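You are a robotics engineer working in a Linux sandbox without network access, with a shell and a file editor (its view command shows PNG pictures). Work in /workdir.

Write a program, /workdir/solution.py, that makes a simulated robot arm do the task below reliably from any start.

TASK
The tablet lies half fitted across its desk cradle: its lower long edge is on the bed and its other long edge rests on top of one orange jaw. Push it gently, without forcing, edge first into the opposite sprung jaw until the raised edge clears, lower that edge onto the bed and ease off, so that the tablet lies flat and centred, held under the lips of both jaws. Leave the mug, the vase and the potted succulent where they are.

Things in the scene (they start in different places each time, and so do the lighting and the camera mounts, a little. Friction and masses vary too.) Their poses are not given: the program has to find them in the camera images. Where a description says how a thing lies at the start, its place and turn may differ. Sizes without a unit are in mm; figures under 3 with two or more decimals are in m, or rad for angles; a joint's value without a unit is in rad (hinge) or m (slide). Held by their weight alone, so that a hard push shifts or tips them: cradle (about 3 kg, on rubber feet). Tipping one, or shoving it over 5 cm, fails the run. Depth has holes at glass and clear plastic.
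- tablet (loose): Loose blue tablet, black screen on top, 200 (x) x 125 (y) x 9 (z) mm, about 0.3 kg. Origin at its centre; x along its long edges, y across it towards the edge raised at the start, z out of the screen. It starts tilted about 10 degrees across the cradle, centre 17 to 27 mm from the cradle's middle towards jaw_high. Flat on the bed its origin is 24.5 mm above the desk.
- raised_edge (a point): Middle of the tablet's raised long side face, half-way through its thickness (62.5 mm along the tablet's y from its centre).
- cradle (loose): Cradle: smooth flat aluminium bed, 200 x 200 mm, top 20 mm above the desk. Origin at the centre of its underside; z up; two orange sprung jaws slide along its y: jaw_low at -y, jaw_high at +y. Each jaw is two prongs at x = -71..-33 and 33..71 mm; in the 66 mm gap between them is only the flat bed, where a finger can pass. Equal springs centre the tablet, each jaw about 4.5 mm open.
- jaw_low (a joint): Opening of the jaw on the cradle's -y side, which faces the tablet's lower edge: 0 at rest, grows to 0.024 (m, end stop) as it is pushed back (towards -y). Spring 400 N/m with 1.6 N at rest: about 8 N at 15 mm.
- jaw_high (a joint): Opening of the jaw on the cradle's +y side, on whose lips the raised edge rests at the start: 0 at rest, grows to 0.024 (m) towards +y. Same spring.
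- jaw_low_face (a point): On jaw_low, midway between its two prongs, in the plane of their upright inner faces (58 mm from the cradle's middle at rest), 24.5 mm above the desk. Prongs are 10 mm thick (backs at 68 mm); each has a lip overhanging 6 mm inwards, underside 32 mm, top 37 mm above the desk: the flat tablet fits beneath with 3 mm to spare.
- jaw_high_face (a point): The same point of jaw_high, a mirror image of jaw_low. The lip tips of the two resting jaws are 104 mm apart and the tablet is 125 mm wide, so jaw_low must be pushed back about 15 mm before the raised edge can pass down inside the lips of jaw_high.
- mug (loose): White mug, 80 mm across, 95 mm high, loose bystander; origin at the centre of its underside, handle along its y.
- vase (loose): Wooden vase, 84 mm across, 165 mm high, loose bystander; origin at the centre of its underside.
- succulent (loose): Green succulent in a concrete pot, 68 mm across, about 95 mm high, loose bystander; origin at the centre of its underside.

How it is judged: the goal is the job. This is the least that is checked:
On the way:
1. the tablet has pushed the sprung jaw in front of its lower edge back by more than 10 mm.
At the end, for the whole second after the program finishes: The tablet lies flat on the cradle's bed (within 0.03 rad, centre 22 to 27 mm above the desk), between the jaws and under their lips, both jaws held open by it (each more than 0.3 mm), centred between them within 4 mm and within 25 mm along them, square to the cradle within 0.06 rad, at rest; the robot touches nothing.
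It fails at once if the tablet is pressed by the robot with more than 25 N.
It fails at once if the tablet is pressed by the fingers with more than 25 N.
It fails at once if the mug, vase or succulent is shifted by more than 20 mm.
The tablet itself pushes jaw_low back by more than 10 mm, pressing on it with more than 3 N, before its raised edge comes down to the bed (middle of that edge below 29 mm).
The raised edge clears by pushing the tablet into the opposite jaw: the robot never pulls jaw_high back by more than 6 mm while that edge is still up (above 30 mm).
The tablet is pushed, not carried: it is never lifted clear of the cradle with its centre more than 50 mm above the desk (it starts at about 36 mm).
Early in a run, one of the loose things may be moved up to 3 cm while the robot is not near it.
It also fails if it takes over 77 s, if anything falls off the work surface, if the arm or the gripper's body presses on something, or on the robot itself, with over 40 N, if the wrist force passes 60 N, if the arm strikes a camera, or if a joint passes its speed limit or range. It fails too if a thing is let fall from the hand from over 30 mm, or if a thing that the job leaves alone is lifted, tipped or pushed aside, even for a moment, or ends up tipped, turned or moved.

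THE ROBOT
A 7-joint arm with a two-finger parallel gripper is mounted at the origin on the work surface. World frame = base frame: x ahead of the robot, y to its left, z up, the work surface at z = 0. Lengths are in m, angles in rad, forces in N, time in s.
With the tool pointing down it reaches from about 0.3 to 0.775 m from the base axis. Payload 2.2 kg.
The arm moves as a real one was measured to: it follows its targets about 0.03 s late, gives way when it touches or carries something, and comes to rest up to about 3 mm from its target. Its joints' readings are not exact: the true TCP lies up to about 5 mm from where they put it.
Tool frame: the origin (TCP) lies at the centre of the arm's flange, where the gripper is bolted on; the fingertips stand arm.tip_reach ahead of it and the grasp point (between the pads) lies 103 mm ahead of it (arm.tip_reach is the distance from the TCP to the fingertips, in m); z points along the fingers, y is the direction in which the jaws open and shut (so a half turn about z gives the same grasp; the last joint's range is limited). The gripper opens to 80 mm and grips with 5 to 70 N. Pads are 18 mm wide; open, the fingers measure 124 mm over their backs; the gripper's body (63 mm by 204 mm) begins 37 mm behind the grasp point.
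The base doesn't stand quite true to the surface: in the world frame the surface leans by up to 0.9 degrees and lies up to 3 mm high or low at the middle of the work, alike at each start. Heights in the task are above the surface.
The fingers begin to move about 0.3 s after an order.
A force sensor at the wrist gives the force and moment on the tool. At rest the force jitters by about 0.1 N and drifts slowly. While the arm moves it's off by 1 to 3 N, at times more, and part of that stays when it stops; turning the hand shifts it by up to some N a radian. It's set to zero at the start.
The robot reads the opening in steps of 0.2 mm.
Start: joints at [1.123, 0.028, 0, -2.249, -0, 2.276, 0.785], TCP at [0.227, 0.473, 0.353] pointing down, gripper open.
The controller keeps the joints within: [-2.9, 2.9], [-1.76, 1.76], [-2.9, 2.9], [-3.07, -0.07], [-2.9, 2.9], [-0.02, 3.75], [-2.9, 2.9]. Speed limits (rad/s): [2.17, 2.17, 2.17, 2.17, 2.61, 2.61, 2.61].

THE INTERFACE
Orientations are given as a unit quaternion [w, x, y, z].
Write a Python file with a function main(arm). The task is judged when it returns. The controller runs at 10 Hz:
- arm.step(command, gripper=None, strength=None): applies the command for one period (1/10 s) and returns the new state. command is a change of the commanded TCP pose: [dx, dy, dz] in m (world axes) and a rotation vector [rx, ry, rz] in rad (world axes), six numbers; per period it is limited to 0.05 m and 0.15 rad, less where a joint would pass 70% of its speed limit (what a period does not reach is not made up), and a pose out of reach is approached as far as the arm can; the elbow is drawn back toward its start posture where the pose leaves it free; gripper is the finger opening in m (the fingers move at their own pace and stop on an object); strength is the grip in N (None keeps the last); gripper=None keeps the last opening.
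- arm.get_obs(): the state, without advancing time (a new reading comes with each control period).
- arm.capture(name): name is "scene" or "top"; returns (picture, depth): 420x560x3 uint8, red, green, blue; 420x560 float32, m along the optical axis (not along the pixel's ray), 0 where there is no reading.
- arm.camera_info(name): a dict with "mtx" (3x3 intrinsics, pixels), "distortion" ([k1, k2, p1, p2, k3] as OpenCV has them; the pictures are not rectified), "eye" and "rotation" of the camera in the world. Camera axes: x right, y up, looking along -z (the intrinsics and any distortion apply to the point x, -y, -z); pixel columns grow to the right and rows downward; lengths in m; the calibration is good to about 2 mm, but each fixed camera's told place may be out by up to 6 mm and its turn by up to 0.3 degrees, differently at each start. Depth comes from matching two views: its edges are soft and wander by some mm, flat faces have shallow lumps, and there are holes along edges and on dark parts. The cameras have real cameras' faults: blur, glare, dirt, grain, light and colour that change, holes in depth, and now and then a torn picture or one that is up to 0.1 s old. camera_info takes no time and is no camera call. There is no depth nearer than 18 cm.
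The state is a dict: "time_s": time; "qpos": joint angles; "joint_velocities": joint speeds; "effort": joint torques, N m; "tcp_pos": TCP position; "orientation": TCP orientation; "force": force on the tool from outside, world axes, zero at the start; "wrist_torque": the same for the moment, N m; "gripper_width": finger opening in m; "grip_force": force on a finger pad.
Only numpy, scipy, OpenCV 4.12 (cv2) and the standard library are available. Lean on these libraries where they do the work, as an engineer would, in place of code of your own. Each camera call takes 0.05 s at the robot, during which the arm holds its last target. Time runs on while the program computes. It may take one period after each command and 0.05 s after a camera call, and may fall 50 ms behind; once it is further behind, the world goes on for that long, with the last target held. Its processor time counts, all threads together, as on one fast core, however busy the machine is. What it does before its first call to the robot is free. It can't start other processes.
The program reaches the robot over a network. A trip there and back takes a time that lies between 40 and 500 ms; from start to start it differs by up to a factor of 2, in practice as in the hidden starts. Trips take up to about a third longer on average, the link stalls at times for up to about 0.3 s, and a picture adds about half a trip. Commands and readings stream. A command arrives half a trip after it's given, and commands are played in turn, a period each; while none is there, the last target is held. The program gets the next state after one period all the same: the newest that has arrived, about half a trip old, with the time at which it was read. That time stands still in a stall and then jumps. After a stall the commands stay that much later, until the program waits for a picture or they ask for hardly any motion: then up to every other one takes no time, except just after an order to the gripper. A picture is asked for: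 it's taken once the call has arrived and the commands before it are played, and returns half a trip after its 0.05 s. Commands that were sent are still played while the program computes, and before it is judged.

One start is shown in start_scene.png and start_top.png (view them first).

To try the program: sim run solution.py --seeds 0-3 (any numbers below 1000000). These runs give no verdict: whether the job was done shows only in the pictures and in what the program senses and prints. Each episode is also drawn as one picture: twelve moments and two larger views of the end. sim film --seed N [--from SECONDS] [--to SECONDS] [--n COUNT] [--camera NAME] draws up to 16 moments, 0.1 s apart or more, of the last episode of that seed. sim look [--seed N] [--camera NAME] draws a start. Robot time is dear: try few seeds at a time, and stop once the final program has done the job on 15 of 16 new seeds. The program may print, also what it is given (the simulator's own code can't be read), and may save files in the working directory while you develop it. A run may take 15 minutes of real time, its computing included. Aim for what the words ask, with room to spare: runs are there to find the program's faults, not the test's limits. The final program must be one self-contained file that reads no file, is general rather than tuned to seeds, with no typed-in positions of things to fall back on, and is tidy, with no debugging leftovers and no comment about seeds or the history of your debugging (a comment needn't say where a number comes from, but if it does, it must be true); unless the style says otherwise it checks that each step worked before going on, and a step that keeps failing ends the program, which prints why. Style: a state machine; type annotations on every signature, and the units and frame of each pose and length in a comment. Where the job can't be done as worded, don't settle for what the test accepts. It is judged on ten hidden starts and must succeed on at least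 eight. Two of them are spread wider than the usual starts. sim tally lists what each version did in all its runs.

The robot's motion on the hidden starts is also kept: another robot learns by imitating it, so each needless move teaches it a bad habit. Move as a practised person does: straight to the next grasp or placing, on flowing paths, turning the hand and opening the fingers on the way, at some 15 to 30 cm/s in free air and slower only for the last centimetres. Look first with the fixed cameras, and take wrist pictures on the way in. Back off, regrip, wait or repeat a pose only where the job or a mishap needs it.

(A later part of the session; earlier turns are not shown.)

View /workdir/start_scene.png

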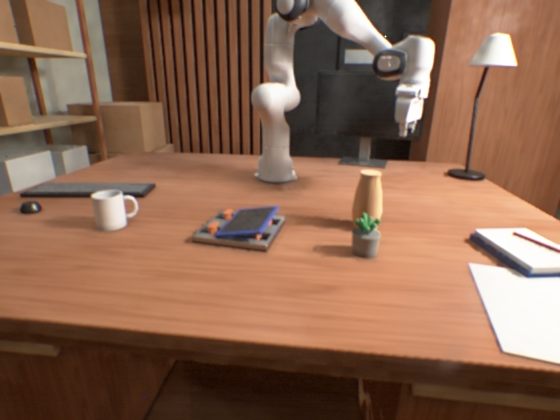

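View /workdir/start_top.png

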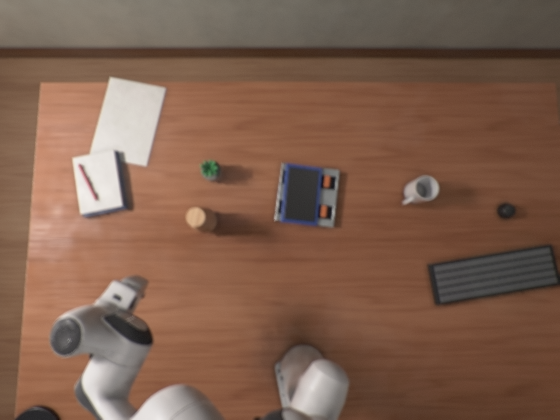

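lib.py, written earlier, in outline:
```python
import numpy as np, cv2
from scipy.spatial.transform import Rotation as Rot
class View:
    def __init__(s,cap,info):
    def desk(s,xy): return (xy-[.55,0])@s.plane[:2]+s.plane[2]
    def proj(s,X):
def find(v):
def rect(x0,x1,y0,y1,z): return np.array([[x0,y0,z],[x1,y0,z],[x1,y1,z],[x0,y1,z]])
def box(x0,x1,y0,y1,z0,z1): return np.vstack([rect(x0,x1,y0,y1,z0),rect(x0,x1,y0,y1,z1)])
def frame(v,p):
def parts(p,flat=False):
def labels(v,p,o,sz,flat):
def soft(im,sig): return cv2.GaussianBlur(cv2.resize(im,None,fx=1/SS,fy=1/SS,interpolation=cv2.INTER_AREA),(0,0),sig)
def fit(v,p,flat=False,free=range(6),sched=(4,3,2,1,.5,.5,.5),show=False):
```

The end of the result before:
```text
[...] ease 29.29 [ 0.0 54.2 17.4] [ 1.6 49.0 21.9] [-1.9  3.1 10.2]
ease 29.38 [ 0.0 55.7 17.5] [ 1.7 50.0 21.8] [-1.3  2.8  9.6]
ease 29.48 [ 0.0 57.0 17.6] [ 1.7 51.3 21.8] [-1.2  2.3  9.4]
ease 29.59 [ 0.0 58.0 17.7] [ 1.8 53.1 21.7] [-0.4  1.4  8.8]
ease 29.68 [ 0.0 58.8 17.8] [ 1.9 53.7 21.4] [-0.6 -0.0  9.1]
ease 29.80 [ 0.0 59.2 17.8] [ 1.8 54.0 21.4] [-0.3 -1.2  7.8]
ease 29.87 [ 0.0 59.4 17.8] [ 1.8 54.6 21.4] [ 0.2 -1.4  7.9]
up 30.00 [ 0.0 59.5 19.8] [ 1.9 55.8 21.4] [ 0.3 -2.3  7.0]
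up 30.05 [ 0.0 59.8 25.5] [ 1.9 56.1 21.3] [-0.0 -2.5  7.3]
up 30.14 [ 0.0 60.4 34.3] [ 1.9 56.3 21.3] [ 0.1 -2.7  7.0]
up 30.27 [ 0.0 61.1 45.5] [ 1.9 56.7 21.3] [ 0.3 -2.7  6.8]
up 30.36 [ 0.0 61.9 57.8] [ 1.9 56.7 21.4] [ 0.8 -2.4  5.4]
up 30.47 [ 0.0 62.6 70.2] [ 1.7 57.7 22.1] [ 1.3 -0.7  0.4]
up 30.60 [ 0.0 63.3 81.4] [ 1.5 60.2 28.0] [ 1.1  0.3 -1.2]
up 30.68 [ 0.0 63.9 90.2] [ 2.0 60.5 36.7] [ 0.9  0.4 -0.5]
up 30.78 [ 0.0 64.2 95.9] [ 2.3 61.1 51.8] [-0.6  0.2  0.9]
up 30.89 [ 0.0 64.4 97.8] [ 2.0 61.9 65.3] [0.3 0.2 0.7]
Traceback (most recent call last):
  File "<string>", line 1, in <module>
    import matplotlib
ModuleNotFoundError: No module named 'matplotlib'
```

```bash
cd /workdir; cat > v2.py <<'E'
from lib import *
import pickle
rows=[]
for i in (1,0):
    D=pickle.load(open(f'data/e{i}.pkl','rb')); r=[];r2=[]
    for n,tag,c,info,o in D['pics']:
        if n!='scene' or tag in('start','bed','pushed'): continue
        v=View(c,info); u=v.proj(D['t']+D['R']@[0,.03,.08]).astype(int)
        sl=np.s_[u[1]-60:u[1]+60,u[0]-60:u[0]+60]
        r.append(cv2.resize(v.rgb[sl][...,::-1],None,fx=4,fy=4,interpolation=cv2.INTER_CUBIC))
        r2.append(cv2.resize(cv2.applyColorMap(np.clip(np.nan_to_num(v.H[sl])/.16*255,0,255).astype('u1'),cv2.COLORMAP_JET),None,fx=4,fy=4,interpolation=0))
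    rows+=[np.hstack(r),np.hstack(r2)]
cv2.imwrite('z.png',np.vstack(rows))
E
python3 v2.py
```

View /workdir/z.png

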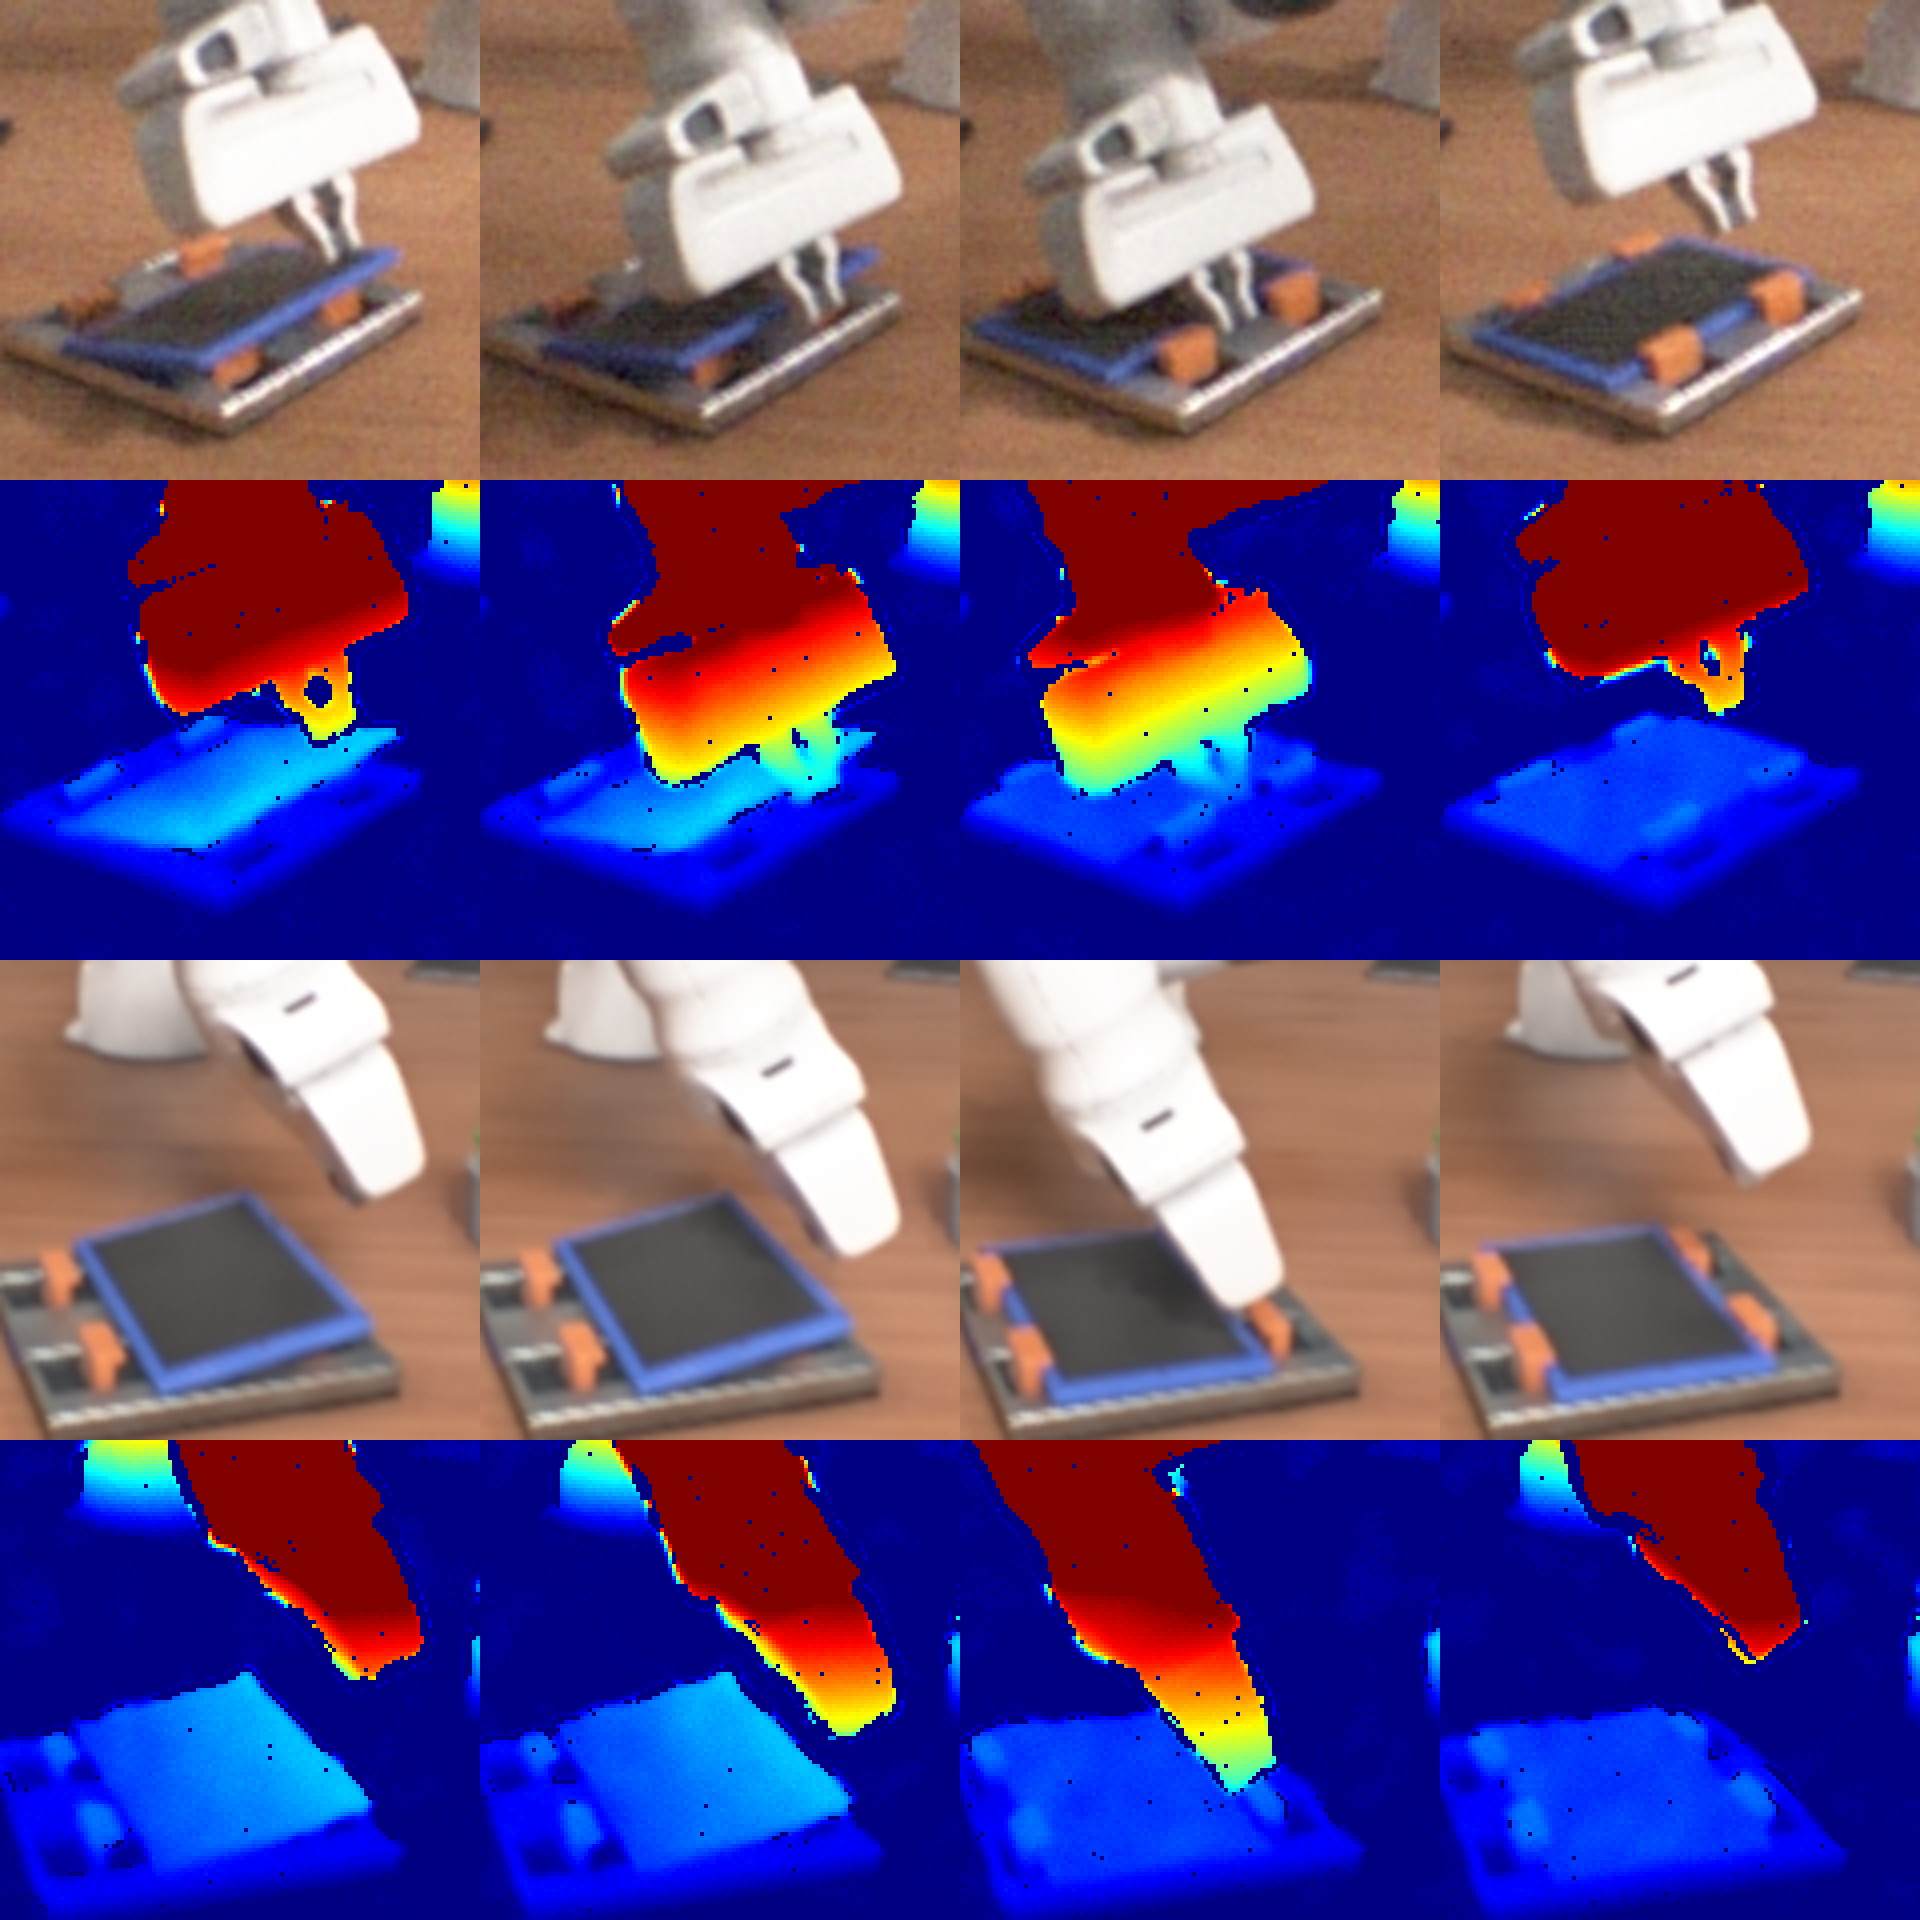

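```bash
cd /workdir; cat > solution.py <<'E'
"""Seat a tablet that lies half fitted across its sprung desk cradle.

The shut fingers, leaning over the tablet, push its raised edge through the gap in
jaw_high until the edge has cleared the lips, take the edge down to the bed and ease
off. The cameras give the pose; the spring of jaw_low, felt at the wrist, gives the
depth of the push.

Units: m, rad, N, s. Frames:
  world   the robot's base frame.
  cradle  origin in the middle of the cradle's underside, y towards jaw_high, z up.
  tablet  origin in the middle of the bottom of its lower long edge, y to the raised one.
  tool    origin at the TCP, z along the fingers, y along their travel.
"The tip" is the edge of the fingertips that faces the tablet: the hand's lowest point.
"""
from __future__ import annotations

from dataclasses import dataclass
from enum import Enum, auto
from typing import Any, Callable, Iterator

import cv2
import numpy as np
from scipy.interpolate import BPoly
from scipy.spatial.transform import Rotation

Array = np.ndarray

# The things (m, cradle frame).
CRADLE_HALF = 0.100
BED_Z = 0.020
PRONG_X = (0.033, 0.071)
SLOT_Y = (0.035, 0.093)          # the dark slots in which the prongs slide
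LIP_Y, FACE_Y, BACK_Y = 0.052, 0.058, 0.068   # of a jaw at rest
LIP_UNDER_Z, LIP_TOP_Z = 0.032, 0.037
LENGTH, WIDTH, THICKNESS, BEZEL = 0.200, 0.125, 0.009, 0.008
SEATED_OPENING = WIDTH / 2 - FACE_Y           # of each jaw
SPRING_RATE, SPRING_PRELOAD = 400.0, 1.6      # N/m, N

# The robot.
PERIOD = 0.1                     # s
PAD_HALF_WIDTH = 0.009           # m, tool x
ARM_GIVE = 0.00075               # m/N, how far the tip gives way to a level force
WORK_MIDDLE = np.array([0.55, 0.0])   # m, world: the desk's lean is taken about this point
TOUCH_OFFSET = 0.003             # m, world z: how much too high the tip reads on touching

# The motion (m, cradle frame; speeds in m/s).
LEAN = np.radians(25.0)          # of the hand, over the tablet and away from the bystanders
HOVER_Z = 0.078
STANDOFF = 0.017                 # behind the raised edge, where the tip comes down
BITE = 0.007                     # of the tip below the top of the raised edge
PUSH_OPENING = 0.019             # of jaw_low: the edge clears at 0.015, the stop is at 0.024
CLEAR_OPENING = 0.017
FLY_SPEED, NEAR_SPEED, PUSH_SPEED, LOWER_SPEED, CREEP_SPEED = 0.28, 0.08, 0.03, 0.025, 0.004
ACCELERATION = 0.5               # m/s^2
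FORCE_LIMIT = 16.0               # N, at which a step is given up
MAX_TRIES = 3
LAST_TRY_TIME = 55.0             # s


class Failed(Exception):
    """A step kept failing; the message says why."""


# ------------------------------------------------------------------------------ seeing

@dataclass(frozen=True)
class Frame:
    """A rigid frame: its rotation and origin (m) in the world."""

    rotation: Rotation
    origin: Array

    def to_world(self, points: Array) -> Array:
        return self.rotation.apply(points) + self.origin

    def from_world(self, points: Array) -> Array:
        return self.rotation.apply(points - self.origin, inverse=True)


def from_wxyz(quaternion: Array) -> Rotation:
    return Rotation.from_quat(np.roll(quaternion, -1))


def frame_on_desk(pose: Array, desk: Array) -> Frame:
    """Frame at pose (world x, y in m, yaw in rad) on the plane desk (dz/dx, dz/dy, z in m)."""
    lean = Rotation.from_rotvec([desk[1], -desk[0], 0.0])
    height = (pose[:2] - WORK_MIDDLE) @ desk[:2] + desk[2]
    return Frame(lean * Rotation.from_euler("z", pose[2]), np.array([*pose[:2], height]))


class View:
    """One picture, with each pixel's world point (m) and height above the desk (m)."""

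    def __init__(self, picture: Array, depth: Array, info: dict[str, Any]) -> None:
        self.picture = picture
        self.matrix = np.asarray(info["mtx"], float)
        self.distortion = np.asarray(info["distortion"], float)
        self.camera = Frame(from_wxyz(info["rotation"]) * Rotation.from_euler("x", np.pi),
                            np.asarray(info["eye"], float))
        pixels = np.indices(depth.shape, np.float32)[::-1].reshape(2, -1).T
        rays = cv2.undistortPoints(pixels[:, None].copy(), self.matrix, self.distortion)[:, 0]
        points = self.camera.to_world(np.c_[rays, np.ones(len(rays))] * depth.reshape(-1, 1))
        self.points = points.reshape(*depth.shape, 3)
        self.valid = depth > 0
        self.desk = self._fit_desk()
        level = (self.points[..., :2] - WORK_MIDDLE) @ self.desk[:2] + self.desk[2]
        self.height = np.where(self.valid, self.points[..., 2] - level, 0.0)

    def _fit_desk(self) -> Array:
        """The desk as this camera sees it: dz/dx, dz/dy and z (m) at WORK_MIDDLE."""
        points = self.points[self.valid][::3] - [*WORK_MIDDLE, 0.0]
        points = points[np.all(np.abs(points) < [0.30, 0.45, 0.025], axis=1)]
        terms = np.c_[points[:, :2], np.ones(len(points))]
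        plane = np.array([0.0, 0.0, np.median(points[:, 2])])
        for band in (0.012, 0.006, 0.004, 0.004):
            near = np.abs(terms @ plane - points[:, 2]) < band
            plane = np.linalg.lstsq(terms[near], points[near, 2], rcond=None)[0]
        return plane

    def project(self, points: Array) -> Array:
        """Pixels (column, row) of world points (m)."""
        return cv2.projectPoints(self.camera.from_world(points), np.zeros(3), np.zeros(3),
                                 self.matrix, self.distortion)[0][:, 0]


# A layout is an array of the cradle's world pose (m, m, rad), the tablet frame's pose on
# the bed (m, m, rad; cradle frame) and the openings of the two jaws (m).
CRADLE_X, CRADLE_Y, CRADLE_YAW, TABLET_X, TABLET_Y, TABLET_YAW, JAW_LOW, JAW_HIGH = range(8)
LAYOUT_STEPS = np.array([0.001, 0.001, 0.01, 0.001, 0.001, 0.01, 0.001, 0.001])

# Paints: patches of one colour each. A box has five in a row, one for each face.
DESK, SLOT, SCREEN, BED, PRONG, CASE, PAINTS = 0, 1, 2, 3, 8, 13, 18
BOX_FACES = (((0, 2, 6, 4), 0, -1), ((1, 3, 7, 5), 0, 1), ((0, 1, 5, 4), 1, -1),
             ((2, 3, 7, 6), 1, 1), ((4, 5, 7, 6), 2, 1))   # corners, normal's axis and sign
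OVERSAMPLING = 4
LENS_BLUR = 1.1                  # pixels
# Red, green, blue to two colour differences and a faint brightness, which glints upset.
COLOUR_MIX = np.array([[-1.0, 0.0, 1.0], [-0.5, 1.0, -0.5], [0.1, 0.1, 0.1]], np.float32)
GOOD_MATCH = 0.7                 # share of the picture's variance that a layout must explain


def box(x: tuple[float, float], y: tuple[float, float], z: tuple[float, float]) -> Array:
    """The eight corners of the box with these bounds (m)."""
    return np.array([[i, j, k] for k in z for j in sorted(y) for i in sorted(x)])


def resting_tilt(lower_edge_y: float) -> float:
    """Tilt (rad) of the tablet on jaw_high's lips, its lower edge at this cradle y (m)."""
    return float(np.arctan2(LIP_TOP_Z - BED_Z, LIP_Y - lower_edge_y))


def raised_corner(lower_edge_y: float) -> Array:
    """Cradle y, z (m) of the top of the raised edge, the lower edge at this cradle y (m)."""
    turn = Rotation.from_euler("x", resting_tilt(lower_edge_y))
    return turn.apply([0.0, WIDTH, THICKNESS])[1:] + [lower_edge_y, BED_Z]


def model_faces(layout: Array, flat: bool, eye: Array) -> tuple[list[int], Array]:
    """Paints and corners (m, cradle frame) of the faces seen from eye, in painting order."""
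    def faces(paint: int, corners: Array) -> list[tuple[int, Array]]:
        return [(paint + i, corners[list(ids)]) for i, (ids, axis, sign) in enumerate(BOX_FACES)
                if sign * (eye - corners[ids[0]])[axis] > 0]

    def lid(paint: int, corners: Array) -> list[tuple[int, Array]]:
        return [(paint, corners[list(BOX_FACES[-1][0])])]

    half = (-CRADLE_HALF, CRADLE_HALF)
    base = faces(BED, box(half, half, (0.003, BED_Z)))
    jaws: dict[int, list[tuple[int, Array]]] = {-1: [], 1: []}
    for side, opening in ((-1, layout[JAW_LOW]), (1, layout[JAW_HIGH])):
        lip, face, back = side * (np.array([LIP_Y, FACE_Y, BACK_Y]) + opening)
        for x in (PRONG_X, (-PRONG_X[1], -PRONG_X[0])):
            base += lid(SLOT, box((x[0] - 0.002, x[1] + 0.002),
                                  (side * SLOT_Y[0], side * SLOT_Y[1]), (0.0, BED_Z)))
            jaws[side] += faces(PRONG, box(x, (face, back), (BED_Z - 0.003, LIP_UNDER_Z)))
            jaws[side] += faces(PRONG, box(x, (lip, back), (LIP_UNDER_Z, LIP_TOP_Z)))
    tilt = 0.0 if flat else resting_tilt(layout[TABLET_Y])
    turn = Rotation.from_euler("xz", [tilt, layout[TABLET_YAW]]).as_matrix()
    origin = [layout[TABLET_X], layout[TABLET_Y], BED_Z]
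    case = box((-LENGTH / 2, LENGTH / 2), (0.0, WIDTH), (0.0, THICKNESS))
    screen = box((BEZEL - LENGTH / 2, LENGTH / 2 - BEZEL), (BEZEL, WIDTH - BEZEL), (0.0, THICKNESS))
    tablet = faces(CASE, case @ turn.T + origin) + lid(SCREEN, screen @ turn.T + origin)
    drawn = base + (tablet + jaws[1] if flat else jaws[1] + tablet) + jaws[-1]
    return [paint for paint, _ in drawn], np.array([corners for _, corners in drawn])


class Matcher:
    """Fits a layout to a view by painting the model and comparing it with the picture."""

    def __init__(self, view: View, guess: Array, flat: bool) -> None:
        self.view, self.guess, self.flat = view, guess, flat
        cradle = frame_on_desk(guess, view.desk)
        reach = (-CRADLE_HALF - 0.045, CRADLE_HALF + 0.045)
        outline = view.project(cradle.to_world(box(reach, reach, (0.0, 0.05))))
        size = view.height.shape[::-1]
        self.corner = np.clip(outline.min(0), 0, np.subtract(size, 1)).astype(int)
        end = np.clip(outline.max(0), self.corner + 1, size).astype(int)
        self.window = np.s_[self.corner[1]:end[1], self.corner[0]:end[0]]
        self.colours = view.picture[self.window].astype(np.float32) @ COLOUR_MIX.T

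    def _unhidden(self, layout: Array) -> Array:
        """The window's pixels that show neither the robot nor a bystander."""
        height = self.view.height[self.window]
        points = frame_on_desk(layout, self.view.desk).from_world(
            self.view.points[self.window].reshape(-1, 3))
        beside = np.abs(points[:, :2]).max(1).reshape(height.shape) > CRADLE_HALF + 0.04
        foreign = (height > 0.062) | (beside & (height > 0.012))
        return cv2.dilate(foreign.astype(np.uint8), np.ones((5, 5))) == 0

    def _paint(self, layout: Array) -> Array:
        """The window, oversampled, as the paint of each pixel."""
        cradle = frame_on_desk(layout, self.view.desk)
        paints, corners = model_faces(layout, self.flat, cradle.from_world(self.view.camera.origin))
        pixels = self.view.project(cradle.to_world(corners.reshape(-1, 3))) - self.corner
        sixteenths = np.round(((pixels + 0.5) * OVERSAMPLING - 0.5) * 16).astype(np.int32)
        canvas = np.zeros(np.multiply(self.colours.shape[:2], OVERSAMPLING), np.uint8)
        for paint, quad in zip(paints, sixteenths.reshape(-1, 4, 2)):
            cv2.fillConvexPoly(canvas, quad, paint, shift=4)
        return canvas

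    def _soften(self, canvas: Array, blur: float) -> Array:
        small = cv2.resize(canvas, self.colours.shape[1::-1], interpolation=cv2.INTER_AREA)
        return cv2.GaussianBlur(small, (0, 0), np.hypot(blur, LENS_BLUR))

    def _improve(self, layout: Array, free: int, blur: float) -> tuple[Array, float]:
        """One robust Gauss-Newton step in the first `free` values, blurred by `blur` pixels."""
        canvas = self._paint(layout)
        cover = np.dstack([self._soften((canvas == paint).astype(np.float32), blur)
                           for paint in range(PAINTS)])
        used = self._unhidden(layout) & (cover[..., DESK] < 0.9)
        if used.sum() < 300:
            return layout, 0.0
        cover, seen = cover[used], cv2.GaussianBlur(self.colours, (0, 0), blur)[used]

        def explain(terms: Array, values: Array) -> Array:
            return np.linalg.solve(terms.T @ terms + 0.01 * np.eye(PAINTS), terms.T @ values)

        palette = np.zeros((256, 1, 3), np.float32)
        palette[:PAINTS, 0] = explain(cover, seen)

        def render(trial: Array) -> Array:
            return self._soften(cv2.LUT(cv2.merge([self._paint(trial)] * 3), palette), blur)[used]

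        error = seen - cover @ palette[:PAINTS, 0]
        size = np.linalg.norm(error, axis=1, keepdims=True)
        weight = 1 / np.hypot(1, size / (2 * np.median(size) + 1e-6))
        steps = np.diag(LAYOUT_STEPS)[:free]
        slopes = np.dstack([render(layout + s) - render(layout - s) for s in steps]) / 2
        slopes = slopes.reshape(len(seen), -1) * weight
        slopes -= cover * weight @ explain(cover * weight, slopes)
        change = np.linalg.lstsq(slopes.reshape(-1, free), (error * weight).ravel(), rcond=1e-3)[0]
        match = 1 - np.sum(error ** 2) / np.sum((seen - seen.mean(0)) ** 2)
        return layout + np.clip(change, -12, 12) @ steps, float(match)

    def fit(self) -> tuple[Array, float]:
        """The best layout, and the share of the picture's variance that it explains."""
        layout, match = self.guess, 0.0
        for blur in (4.0, 3.0, 2.0):
            layout, match = self._improve(layout, TABLET_X, blur)
        for blur in (1.5, 1.0, 0.5, 0.5):
            layout, match = self._improve(layout, len(layout) if self.flat else JAW_LOW, blur)
        return layout, match


def rough_layout(view: View) -> Array | None:
    """A first guess from the top view: the low, square, cradle-sized thing with a sloping top."""
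    low = ((view.height > 0.012) & (view.height < 0.062)).astype(np.uint8)
    low = cv2.morphologyEx(low, cv2.MORPH_CLOSE, np.ones((3, 3)))
    count, blobs = cv2.connectedComponents(cv2.morphologyEx(low, cv2.MORPH_OPEN, np.ones((9, 9))))
    found = []
    for blob in range(1, count):
        inside = (blobs == blob) & view.valid
        if inside.sum() < 500:
            continue
        places, heights = view.points[inside][:, :2], view.height[inside]
        centre, sides, degrees = cv2.minAreaRect(places.astype(np.float32))
        misfit = np.abs(np.array(sides) - 2 * CRADLE_HALF).max()
        middle = np.linalg.norm(places - centre, axis=1) < 0.05
        terms = np.c_[places[middle] - centre, np.ones(middle.sum())]
        rise = np.linalg.lstsq(terms, heights[middle], rcond=None)[0][:2]
        if misfit < 0.05 and np.linalg.norm(rise) > 0.08:
            yaws = np.radians(degrees) + np.pi / 2 * np.arange(-2, 2)
            yaw = yaws[np.argmax(np.c_[-np.sin(yaws), np.cos(yaws)] @ rise)]
            found.append((misfit, np.array([*centre, yaw, 0.0, 0.022 - WIDTH / 2, 0.0, 0.0, 0.0])))
    return min(found, key=lambda item: item[0])[1] if found else None


# ----------------------------------------------------------------------------- feeling

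def jaw_contact(places: Array, forces: Array, slack: float) -> float:
    """Cradle y (m) of the tip when the tablet met jaw_low, or its last y if it has not.

    places are the tip's cradle y (m) during the push and forces (N) what opposed it: a
    sensor offset, then sliding friction over `slack` (m), then the preloaded spring.
    """
    candidates = places.min() + np.arange(0.0, 0.030, 0.00025)
    opening = candidates[:, None] - places
    spring = np.clip(opening / 0.0005, 0, 1) * SPRING_PRELOAD + np.maximum(opening, 0) * SPRING_RATE
    rest = forces - spring
    rest -= rest.mean(1, keepdims=True)
    sliding = (opening > -slack).astype(float)
    sliding -= sliding.mean(1, keepdims=True)
    friction = np.clip((rest * sliding).sum(1) / ((sliding ** 2).sum(1) + 1e-9), 0.0, 2.5)
    return float(candidates[np.argmin(((rest - friction[:, None] * sliding) ** 2).sum(1))])


# ------------------------------------------------------------------------------ moving

def curve(corners: list[Array], speed: float, end_speed: float = 0.0,
          start_speed: float = 0.0) -> Iterator[tuple[Array, float]]:
    """Each period's point (m) on the Bezier curve of corners, and the share travelled."""
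    points = BPoly(np.array(corners)[:, None], [0, 1])(np.linspace(0, 1, 400))
    along = np.r_[0, np.cumsum(np.linalg.norm(np.diff(points, axis=0), axis=1))]
    speeds = np.minimum(speed, np.sqrt(np.minimum(
        start_speed ** 2 + 2 * ACCELERATION * along,
        end_speed ** 2 + 2 * ACCELERATION * (along[-1] - along))))
    times = np.r_[0, np.cumsum(2 * np.diff(along) / (speeds[1:] + speeds[:-1] + 1e-9))]
    periods = max(1, int(np.ceil(times[-1] / PERIOD)))
    for time in np.linspace(0, times[-1], periods + 1)[1:]:
        yield (np.array([np.interp(time, times, axis) for axis in points.T]),
               float(np.interp(time, times, along) / (along[-1] + 1e-9)))


class Hand:
    """Commands and reads the tip in the frame `cradle` (m, N)."""

    def __init__(self, arm: Any) -> None:
        self.arm = arm
        self.state = arm.get_obs()
        self.cradle = Frame(Rotation.identity(), np.zeros(3))
        self.tool = self._tool_read()                       # the commanded tool frame
        self.tip_in_tool = np.array([-PAD_HALF_WIDTH, 0.0, arm.tip_reach])
        self.tare = np.zeros(3)                             # N, world

    def _tool_read(self) -> Frame:
        return Frame(from_wxyz(self.state["orientation"]), np.array(self.state["tcp_pos"]))

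    @property
    def target(self) -> Array:
        return self.cradle.from_world(self.tool.to_world(self.tip_in_tool))

    @property
    def tip(self) -> Array:
        return self.cradle.from_world(self._tool_read().to_world(self.tip_in_tool))

    @property
    def force(self) -> Array:
        return self.cradle.rotation.apply(self.state["force"] - self.tare, inverse=True)

    def zero_force(self) -> None:
        self.state = self.arm.get_obs()
        self.tare = np.array(self.state["force"])

    def step(self, target: Array, turn: Rotation | None = None) -> None:
        """One period, with the tip's target (m) and, if given, the tool's world rotation."""
        turn = self.tool.rotation if turn is None else turn
        tool = Frame(turn, self.cradle.to_world(target) - turn.apply(self.tip_in_tool))
        command = np.r_[tool.origin - self.tool.origin, (turn * self.tool.rotation.inv()).as_rotvec()]
        self.state = self.arm.step(command, gripper=0.0, strength=20.0)
        self.tool = tool

    def sweep(self, corners: list[Array], speed: float, end_speed: float = 0.0,
              start_speed: float = 0.0, limit: float = np.inf) -> bool:
        """Follow a curve from the present target while turning the hand to its working lean.

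        Stops and returns False if the force passes limit (N).
        """
        fingers_down = Rotation.from_matrix([[0, 1, 0], [1, 0, 0], [0, 0, -1]])
        start = self.tool.rotation
        turn = (self.cradle.rotation * Rotation.from_euler("x", LEAN) * fingers_down
                * start.inv()).as_rotvec()
        for point, share in curve([self.target, *corners], speed, end_speed, start_speed):
            self.step(point, Rotation.from_rotvec(turn * min(1.0, share / 0.85)) * start)
            if np.linalg.norm(self.force) > limit:
                return False
        return True

    def lower_until_touch(self, expected_z: float, floor_z: float, rise: float) -> bool:
        """Lower the tip, creeping below expected_z (m), until it meets `rise` (N) more force.

        Returns False if the target gets to floor_z (m) first.
        """
        least = self.force[2]
        while self.target[2] > floor_z:
            speed = np.clip((self.target[2] - expected_z) * 5.0, CREEP_SPEED, LOWER_SPEED)
            self.step(self.target - [0.0, 0.0, speed * PERIOD])
            least = min(least, self.force[2])
            if self.force[2] > least + rise:
                return True
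        return False


# ----------------------------------------------------------------------------- the job

class State(Enum):
    LOCATE = auto()
    FLY = auto()
    INSPECT = auto()
    ENGAGE = auto()
    PUSH = auto()
    LOWER = auto()
    EASE_OFF = auto()
    PRESS_HOME = auto()
    DONE = auto()


class Job:
    """The state machine. Each state's method does one step and returns the next state."""

    def __init__(self, arm: Any) -> None:
        self.arm = arm
        self.hand = Hand(arm)
        self.layout = np.zeros(len(LAYOUT_STEPS))
        self.lean = np.zeros(2)          # the desk's dz/dx and dz/dy, world
        self.bite = BITE                 # m
        self.edge_lowered = False
        self.tries = 0
        self.mishap = "the tablet is not seated"

    def run(self) -> None:
        steps: dict[State, Callable[[], State]] = {
            State.LOCATE: self.locate, State.FLY: self.fly, State.INSPECT: self.inspect,
            State.ENGAGE: self.engage, State.PUSH: self.push, State.LOWER: self.lower,
            State.EASE_OFF: self.ease_off, State.PRESS_HOME: self.press_home}
        state = State.LOCATE
        while state is not State.DONE:
            state = steps[state]()

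    def _look(self, camera: str) -> View:
        return View(*self.arm.capture(camera), self.arm.camera_info(camera))

    def _adopt(self, layout: Array) -> None:
        """Work to this layout. A camera's own height is too unsure to give the desk's."""
        self.layout = layout
        self.hand.cradle = frame_on_desk(layout, np.array([*self.lean, TOUCH_OFFSET]))

    def _tip_on_edge(self, lower_edge_y: float) -> Array:
        """Where the tip (m, cradle) is when it holds the raised edge of the resting tablet."""
        y, z = raised_corner(lower_edge_y)
        x = np.clip(self.layout[TABLET_X] / 2, -0.005, 0.005)
        return np.array([x, y + self.bite * np.tan(LEAN), z - self.bite])

    def _begin_try(self) -> None:
        self.tries += 1
        if self.tries > MAX_TRIES or self.hand.state["time_s"] > LAST_TRY_TIME:
            raise Failed(f"{self.mishap}, after {self.tries - 1} tries")

    def _give_up_step(self, mishap: str) -> State:
        print(f"Backing off: {mishap}.")
        self.mishap = mishap
        return State.EASE_OFF

    def locate(self) -> State:
        """Find the cradle and the tablet from above."""
        for _ in range(MAX_TRIES + 1):
            view = self._look("top")
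            guess = rough_layout(view)
            if guess is not None:
                layout, match = Matcher(view, guess, flat=False).fit()
                if match > GOOD_MATCH:
                    self.lean = view.desk[:2]
                    self._adopt(layout)
                    return State.FLY
        raise Failed("the top camera shows no cradle with a tilted tablet")

    def fly(self) -> State:
        """Cross above the bystanders and come down to just over the raised edge."""
        hover = self._tip_on_edge(self.layout[TABLET_Y]) + [0.0, STANDOFF / 2, 0.0]
        hover[2] = HOVER_Z
        above = np.array([hover[0], hover[1] - 0.02, self.hand.target[2]])
        if not self.hand.sweep([above, above, hover], FLY_SPEED, limit=FORCE_LIMIT):
            raise Failed("the hand met something on its way to the cradle")
        return State.INSPECT

    def inspect(self) -> State:
        """See from the front how the cradle and the tablet lie now, and choose what to do."""
        for _ in range(MAX_TRIES):
            view = self._look("scene")
            self.hand.zero_force()
            flat = self.edge_lowered and self._lies_low(view)
            guess = self.layout.copy()
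            if flat:
                guess[TABLET_Y:] = -WIDTH / 2, 0.0, SEATED_OPENING, SEATED_OPENING
            elif self.tries:
                guess[TABLET_Y:] = 0.003 - FACE_Y, 0.0, 0.0, 0.0
            layout, match = Matcher(view, guess, flat).fit()
            if match < GOOD_MATCH:
                continue
            if flat:
                return self._judge(layout)
            if not self.tries and np.linalg.norm((layout - self.layout)[:2]) < 0.015:
                layout = (layout + self.layout) / 2     # unmoved: both cameras count
            self._adopt(layout)
            return State.ENGAGE
        raise Failed("the scene camera does not show the cradle and the tablet as expected")

    def _lies_low(self, view: View) -> bool:
        """Whether the tablet's top near jaw_high is lower than it is on top of the lips."""
        points = frame_on_desk(self.layout, view.desk).from_world(view.points[view.valid])
        strip = np.all(np.abs(points - [0.0, 0.030, 0.035]) < [0.070, 0.015, 0.025], axis=1)
        return bool(strip.any() and np.median(points[strip, 2]) < 0.040)

    def _judge(self, layout: Array) -> State:
        """Done if the jaws have shut on the tablet: caught on the lips' tips it spreads them."""
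        spread = layout[JAW_LOW] + layout[JAW_HIGH] - 2 * SEATED_OPENING
        if spread < (FACE_Y - LIP_Y) / 2:
            print("The tablet is seated.")
            return State.DONE
        self.mishap = "the edge is caught on the tips of the lips"
        return State.PRESS_HOME

    def engage(self) -> State:
        """Swing down behind the raised edge and on towards it."""
        self._begin_try()
        self.edge_lowered = False
        edge = self._tip_on_edge(self.layout[TABLET_Y])
        behind = edge + [0.0, STANDOFF, 0.0]
        over = np.array([behind[0], behind[1], HOVER_Z - 0.005])
        corners = [over, over, behind, behind, edge + [0.0, STANDOFF * 0.7, 0.0]]
        if not self.hand.sweep(corners, NEAR_SPEED, end_speed=PUSH_SPEED, limit=6.0):
            return self._give_up_step("the fingers met something on their way down")
        return State.PUSH

    def push(self) -> State:
        """Slide the tablet into jaw_low, following its edge down, until the edge is clear."""
        hand = self.hand
        start = self._tip_on_edge(self.layout[TABLET_Y])
        meeting = self._tip_on_edge(-FACE_Y)
        clearing = self._tip_on_edge(LIP_Y - WIDTH)
        slope = np.array([clearing, meeting, start])
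        give = ARM_GIVE * (SPRING_PRELOAD + SPRING_RATE * PUSH_OPENING + 1.0)
        felt: dict[float, tuple[float, float]] = {}     # time: tip's y, force against it
        for _ in range(int(8.0 / PERIOD)):
            tip, force = hand.tip, hand.force
            if np.linalg.norm(force) > FORCE_LIMIT:
                return self._give_up_step("the tablet does not slide")
            if tip[1] < clearing[1] - 0.020:
                self.bite += 0.003
                return self._give_up_step("the fingers passed over the edge")
            felt[hand.state["time_s"]] = tip[1], force[1]
            places, forces = np.array(list(felt.values())).T
            contact = jaw_contact(places, forces, start[1] - meeting[1])
            if contact - tip[1] > CLEAR_OPENING:
                return State.LOWER
            goal = contact - PUSH_OPENING - give
            if len(places) > 4 and np.ptp(places[-4:]) < 0.0003 and hand.target[1] < goal + 0.0005:
                give += 0.0005      # at rest and still short: the arm gives more than reckoned
            y = hand.target[1] - np.clip((hand.target[1] - goal) * 0.7, 0.0, PUSH_SPEED * PERIOD)
            hand.step(np.array([start[0], y, np.interp(y, slope[:, 1], slope[:, 2])]))
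        return self._give_up_step("jaw_low was not felt to open")

    def lower(self) -> State:
        """Take the edge, which the spring holds against the fingers, down to the bed."""
        hand = self.hand
        top, down = hand.tip[2], hand.target[2] - (LIP_TOP_Z - BED_Z)
        touched = hand.lower_until_touch(down - 0.002, down - 0.014, rise=2.5)
        self.edge_lowered = True
        if not touched:
            return self._give_up_step("the bed was not felt")
        if top - hand.tip[2] < 0.005:
            return self._give_up_step("the edge did not clear the lips")
        return State.EASE_OFF

    def ease_off(self) -> State:
        """Let the spring slide the tablet back, then lift away in the same movement."""
        hand = self.hand
        load = max(0.0, hand.force[1])
        travel = ARM_GIVE * load + min(load / SPRING_RATE, PUSH_OPENING)
        free = hand.target + [0.0, travel, 0.0]
        free[2] = max(free[2], hand.tip[2])
        if load > SPRING_PRELOAD:
            level = np.array([free[0], hand.target[1], free[2] - 0.001])
            hand.sweep([level, free], 1.5 * PUSH_SPEED, end_speed=1.5 * PUSH_SPEED)
        free = hand.target + [0.0, 0.010, 0.0]
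        hand.sweep([free, np.array([free[0], free[1] + 0.005, HOVER_Z + 0.02])],
                   2 * NEAR_SPEED, start_speed=PUSH_SPEED)
        return State.INSPECT

    def press_home(self) -> State:
        """Press an edge that hangs on the tips of the lips down onto the bed."""
        self._begin_try()
        print(f"Pressing the tablet home: {self.mishap}.")
        hand = self.hand
        spot = np.array([0.0, LIP_Y - 0.010, LIP_TOP_Z + 0.012])
        lifted = np.array([spot[0], spot[1], HOVER_Z])
        hand.sweep([lifted, spot], NEAR_SPEED, end_speed=LOWER_SPEED, limit=6.0)
        hand.lower_until_touch(BED_Z + THICKNESS, BED_Z - 0.005, rise=7.0)
        hand.sweep([lifted + [0.0, 0.02, 0.02]], 2 * NEAR_SPEED)
        return State.INSPECT


def main(arm: Any) -> None:
    try:
        Job(arm).run()
    except Failed as reason:
        print(f"Stopped: {reason}.")
E
cat > t1.py <<'E'
from solution import *
import pickle,time
np.set_printoptions(precision=1,suppress=True,linewidth=170,floatmode='fixed')
for i in (1,0):
    D=pickle.load(open(f'data/e{i}.pkl','rb'))
    for n,tag,c,info,o in D['pics']:
        if tag not in('start','hover','end') or (n,tag)==('top','hover'): continue
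        t=time.process_time(); v=View(*c,info)
        g=rough_layout(v) if n=='top' else L.copy()
        if tag=='end': g[4:]=-.0625,0,.0045,.0045
        l,m=Matcher(v,g,tag=='end').fit(); print(n,tag,l*1e3,round(m,2),round(time.process_time()-t,2))
        if n=='top': L=l
        if tag=='hover':
            for a in np.arange(8)*np.pi/4:
                g=l+[.042*np.cos(a),.042*np.sin(a),.1*np.cos(3*a),0,0,0,0,0]
                l2,m=Matcher(v,g,False).fit(); print('    ',(l2-l)*1e3,round(m,2))
    P=np.array([(tp[1],f[1]) for tag,x,tp,f,o in D['log'] if tag=='push'])[::2]
    print(np.array([(jaw_contact(P[:k,0],P[:k,1],.02)-P[k-1,0]) for k in range(1,len(P)+1)])*1e3, jaw_contact(P[:,0],P[:,1],.02))
E
python3 t1.py
```

```text
top start [ 604.8 -108.3 -443.7    4.3  -34.1   19.5    0.0    0.0] 0.94 0.71
scene start [ 599.5 -110.3 -441.1    0.7  -39.4   13.7    0.0    0.0] 0.9 0.69
scene hover [ 598.2 -111.8 -446.4    0.1  -37.5   12.0    0.0    0.0] 0.85 0.75
     [ 3.0 -0.9 12.5 -1.9 -0.1 -8.3  0.0  0.0] 0.83
     [ 18.0  14.0  19.1   6.3   9.2 -36.1   0.0   0.0] 0.55
     [ 9.5 19.9 14.3  7.3  5.8 -4.7  0.0  0.0] 0.53
     [-15.3   8.6  42.2  14.9  -2.5 -22.8   0.0   0.0] 0.73
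     [ -3.0   0.7 -17.5   4.7   0.6  20.5   0.0   0.0] 0.84
     [ -4.4  -6.3  -8.7   1.3  11.1 -13.8   0.0   0.0] 0.8
     [  18.2  -27.7  -21.4  -21.1   22.0 -110.4    0.0    0.0] 0.48
     [ 15.4 -11.0 -94.9   2.0   3.1  51.9   0.0   0.0] 0.64
scene end [ 592.3 -115.3 -468.3    4.4  -58.6   17.5    8.8    7.0] 0.84 0.75
[ 0.0 -0.0 17.0  0.3  0.0  0.0  0.0  0.0  0.3  0.0  0.0  0.0  0.0  0.3  1.8  4.3  5.8  8.8  9.8 12.8 15.0 17.5] 0.06964959066133009
top start [667.9 104.9 407.5  -5.4 -39.2 -11.2   0.0   0.0] 0.93 0.77
scene start [679.6  96.6 401.9 -10.9 -39.3 -14.9   0.0   0.0] 0.94 0.74
scene hover [678.4  95.9 401.8 -10.3 -39.0 -14.9   0.0   0.0] 0.94 0.73
     [ 21.7   5.9   0.1 -13.0   2.2  -1.4   0.0   0.0] 0.79
     [18.4 10.2  3.9 -5.0 -1.5 10.4  0.0  0.0] 0.68
     [ -1.0  20.0  55.3  -4.7 -13.7  45.8   0.0   0.0] 0.58
     [-25.2  18.6  16.7   3.0  -9.5  26.4   0.0   0.0] 0.52
     [-5.6 -1.2  5.3  2.7 -0.4 -3.1  0.0  0.0] 0.9
     [-5.5 -2.0  3.9  3.3 -0.3 -7.4  0.0  0.0] 0.91
     [ 21.3 -15.7 -54.1 -12.1   3.5  18.9   0.0   0.0] 0.61
     [ 26.3 -15.4 -47.4 -12.0   5.1  18.1   0.0   0.0] 0.61
scene end [676.8  94.4 403.7  -8.5 -61.1  -1.8   4.8   5.3] 0.92 0.76
[ 0.0  0.3 17.8  0.0  0.0  0.0  0.0  0.0  0.0  0.3  0.3  0.0  0.0  0.3  0.0  0.5  2.0  5.0  7.2  9.8 12.0] 0.0609437281689577
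```

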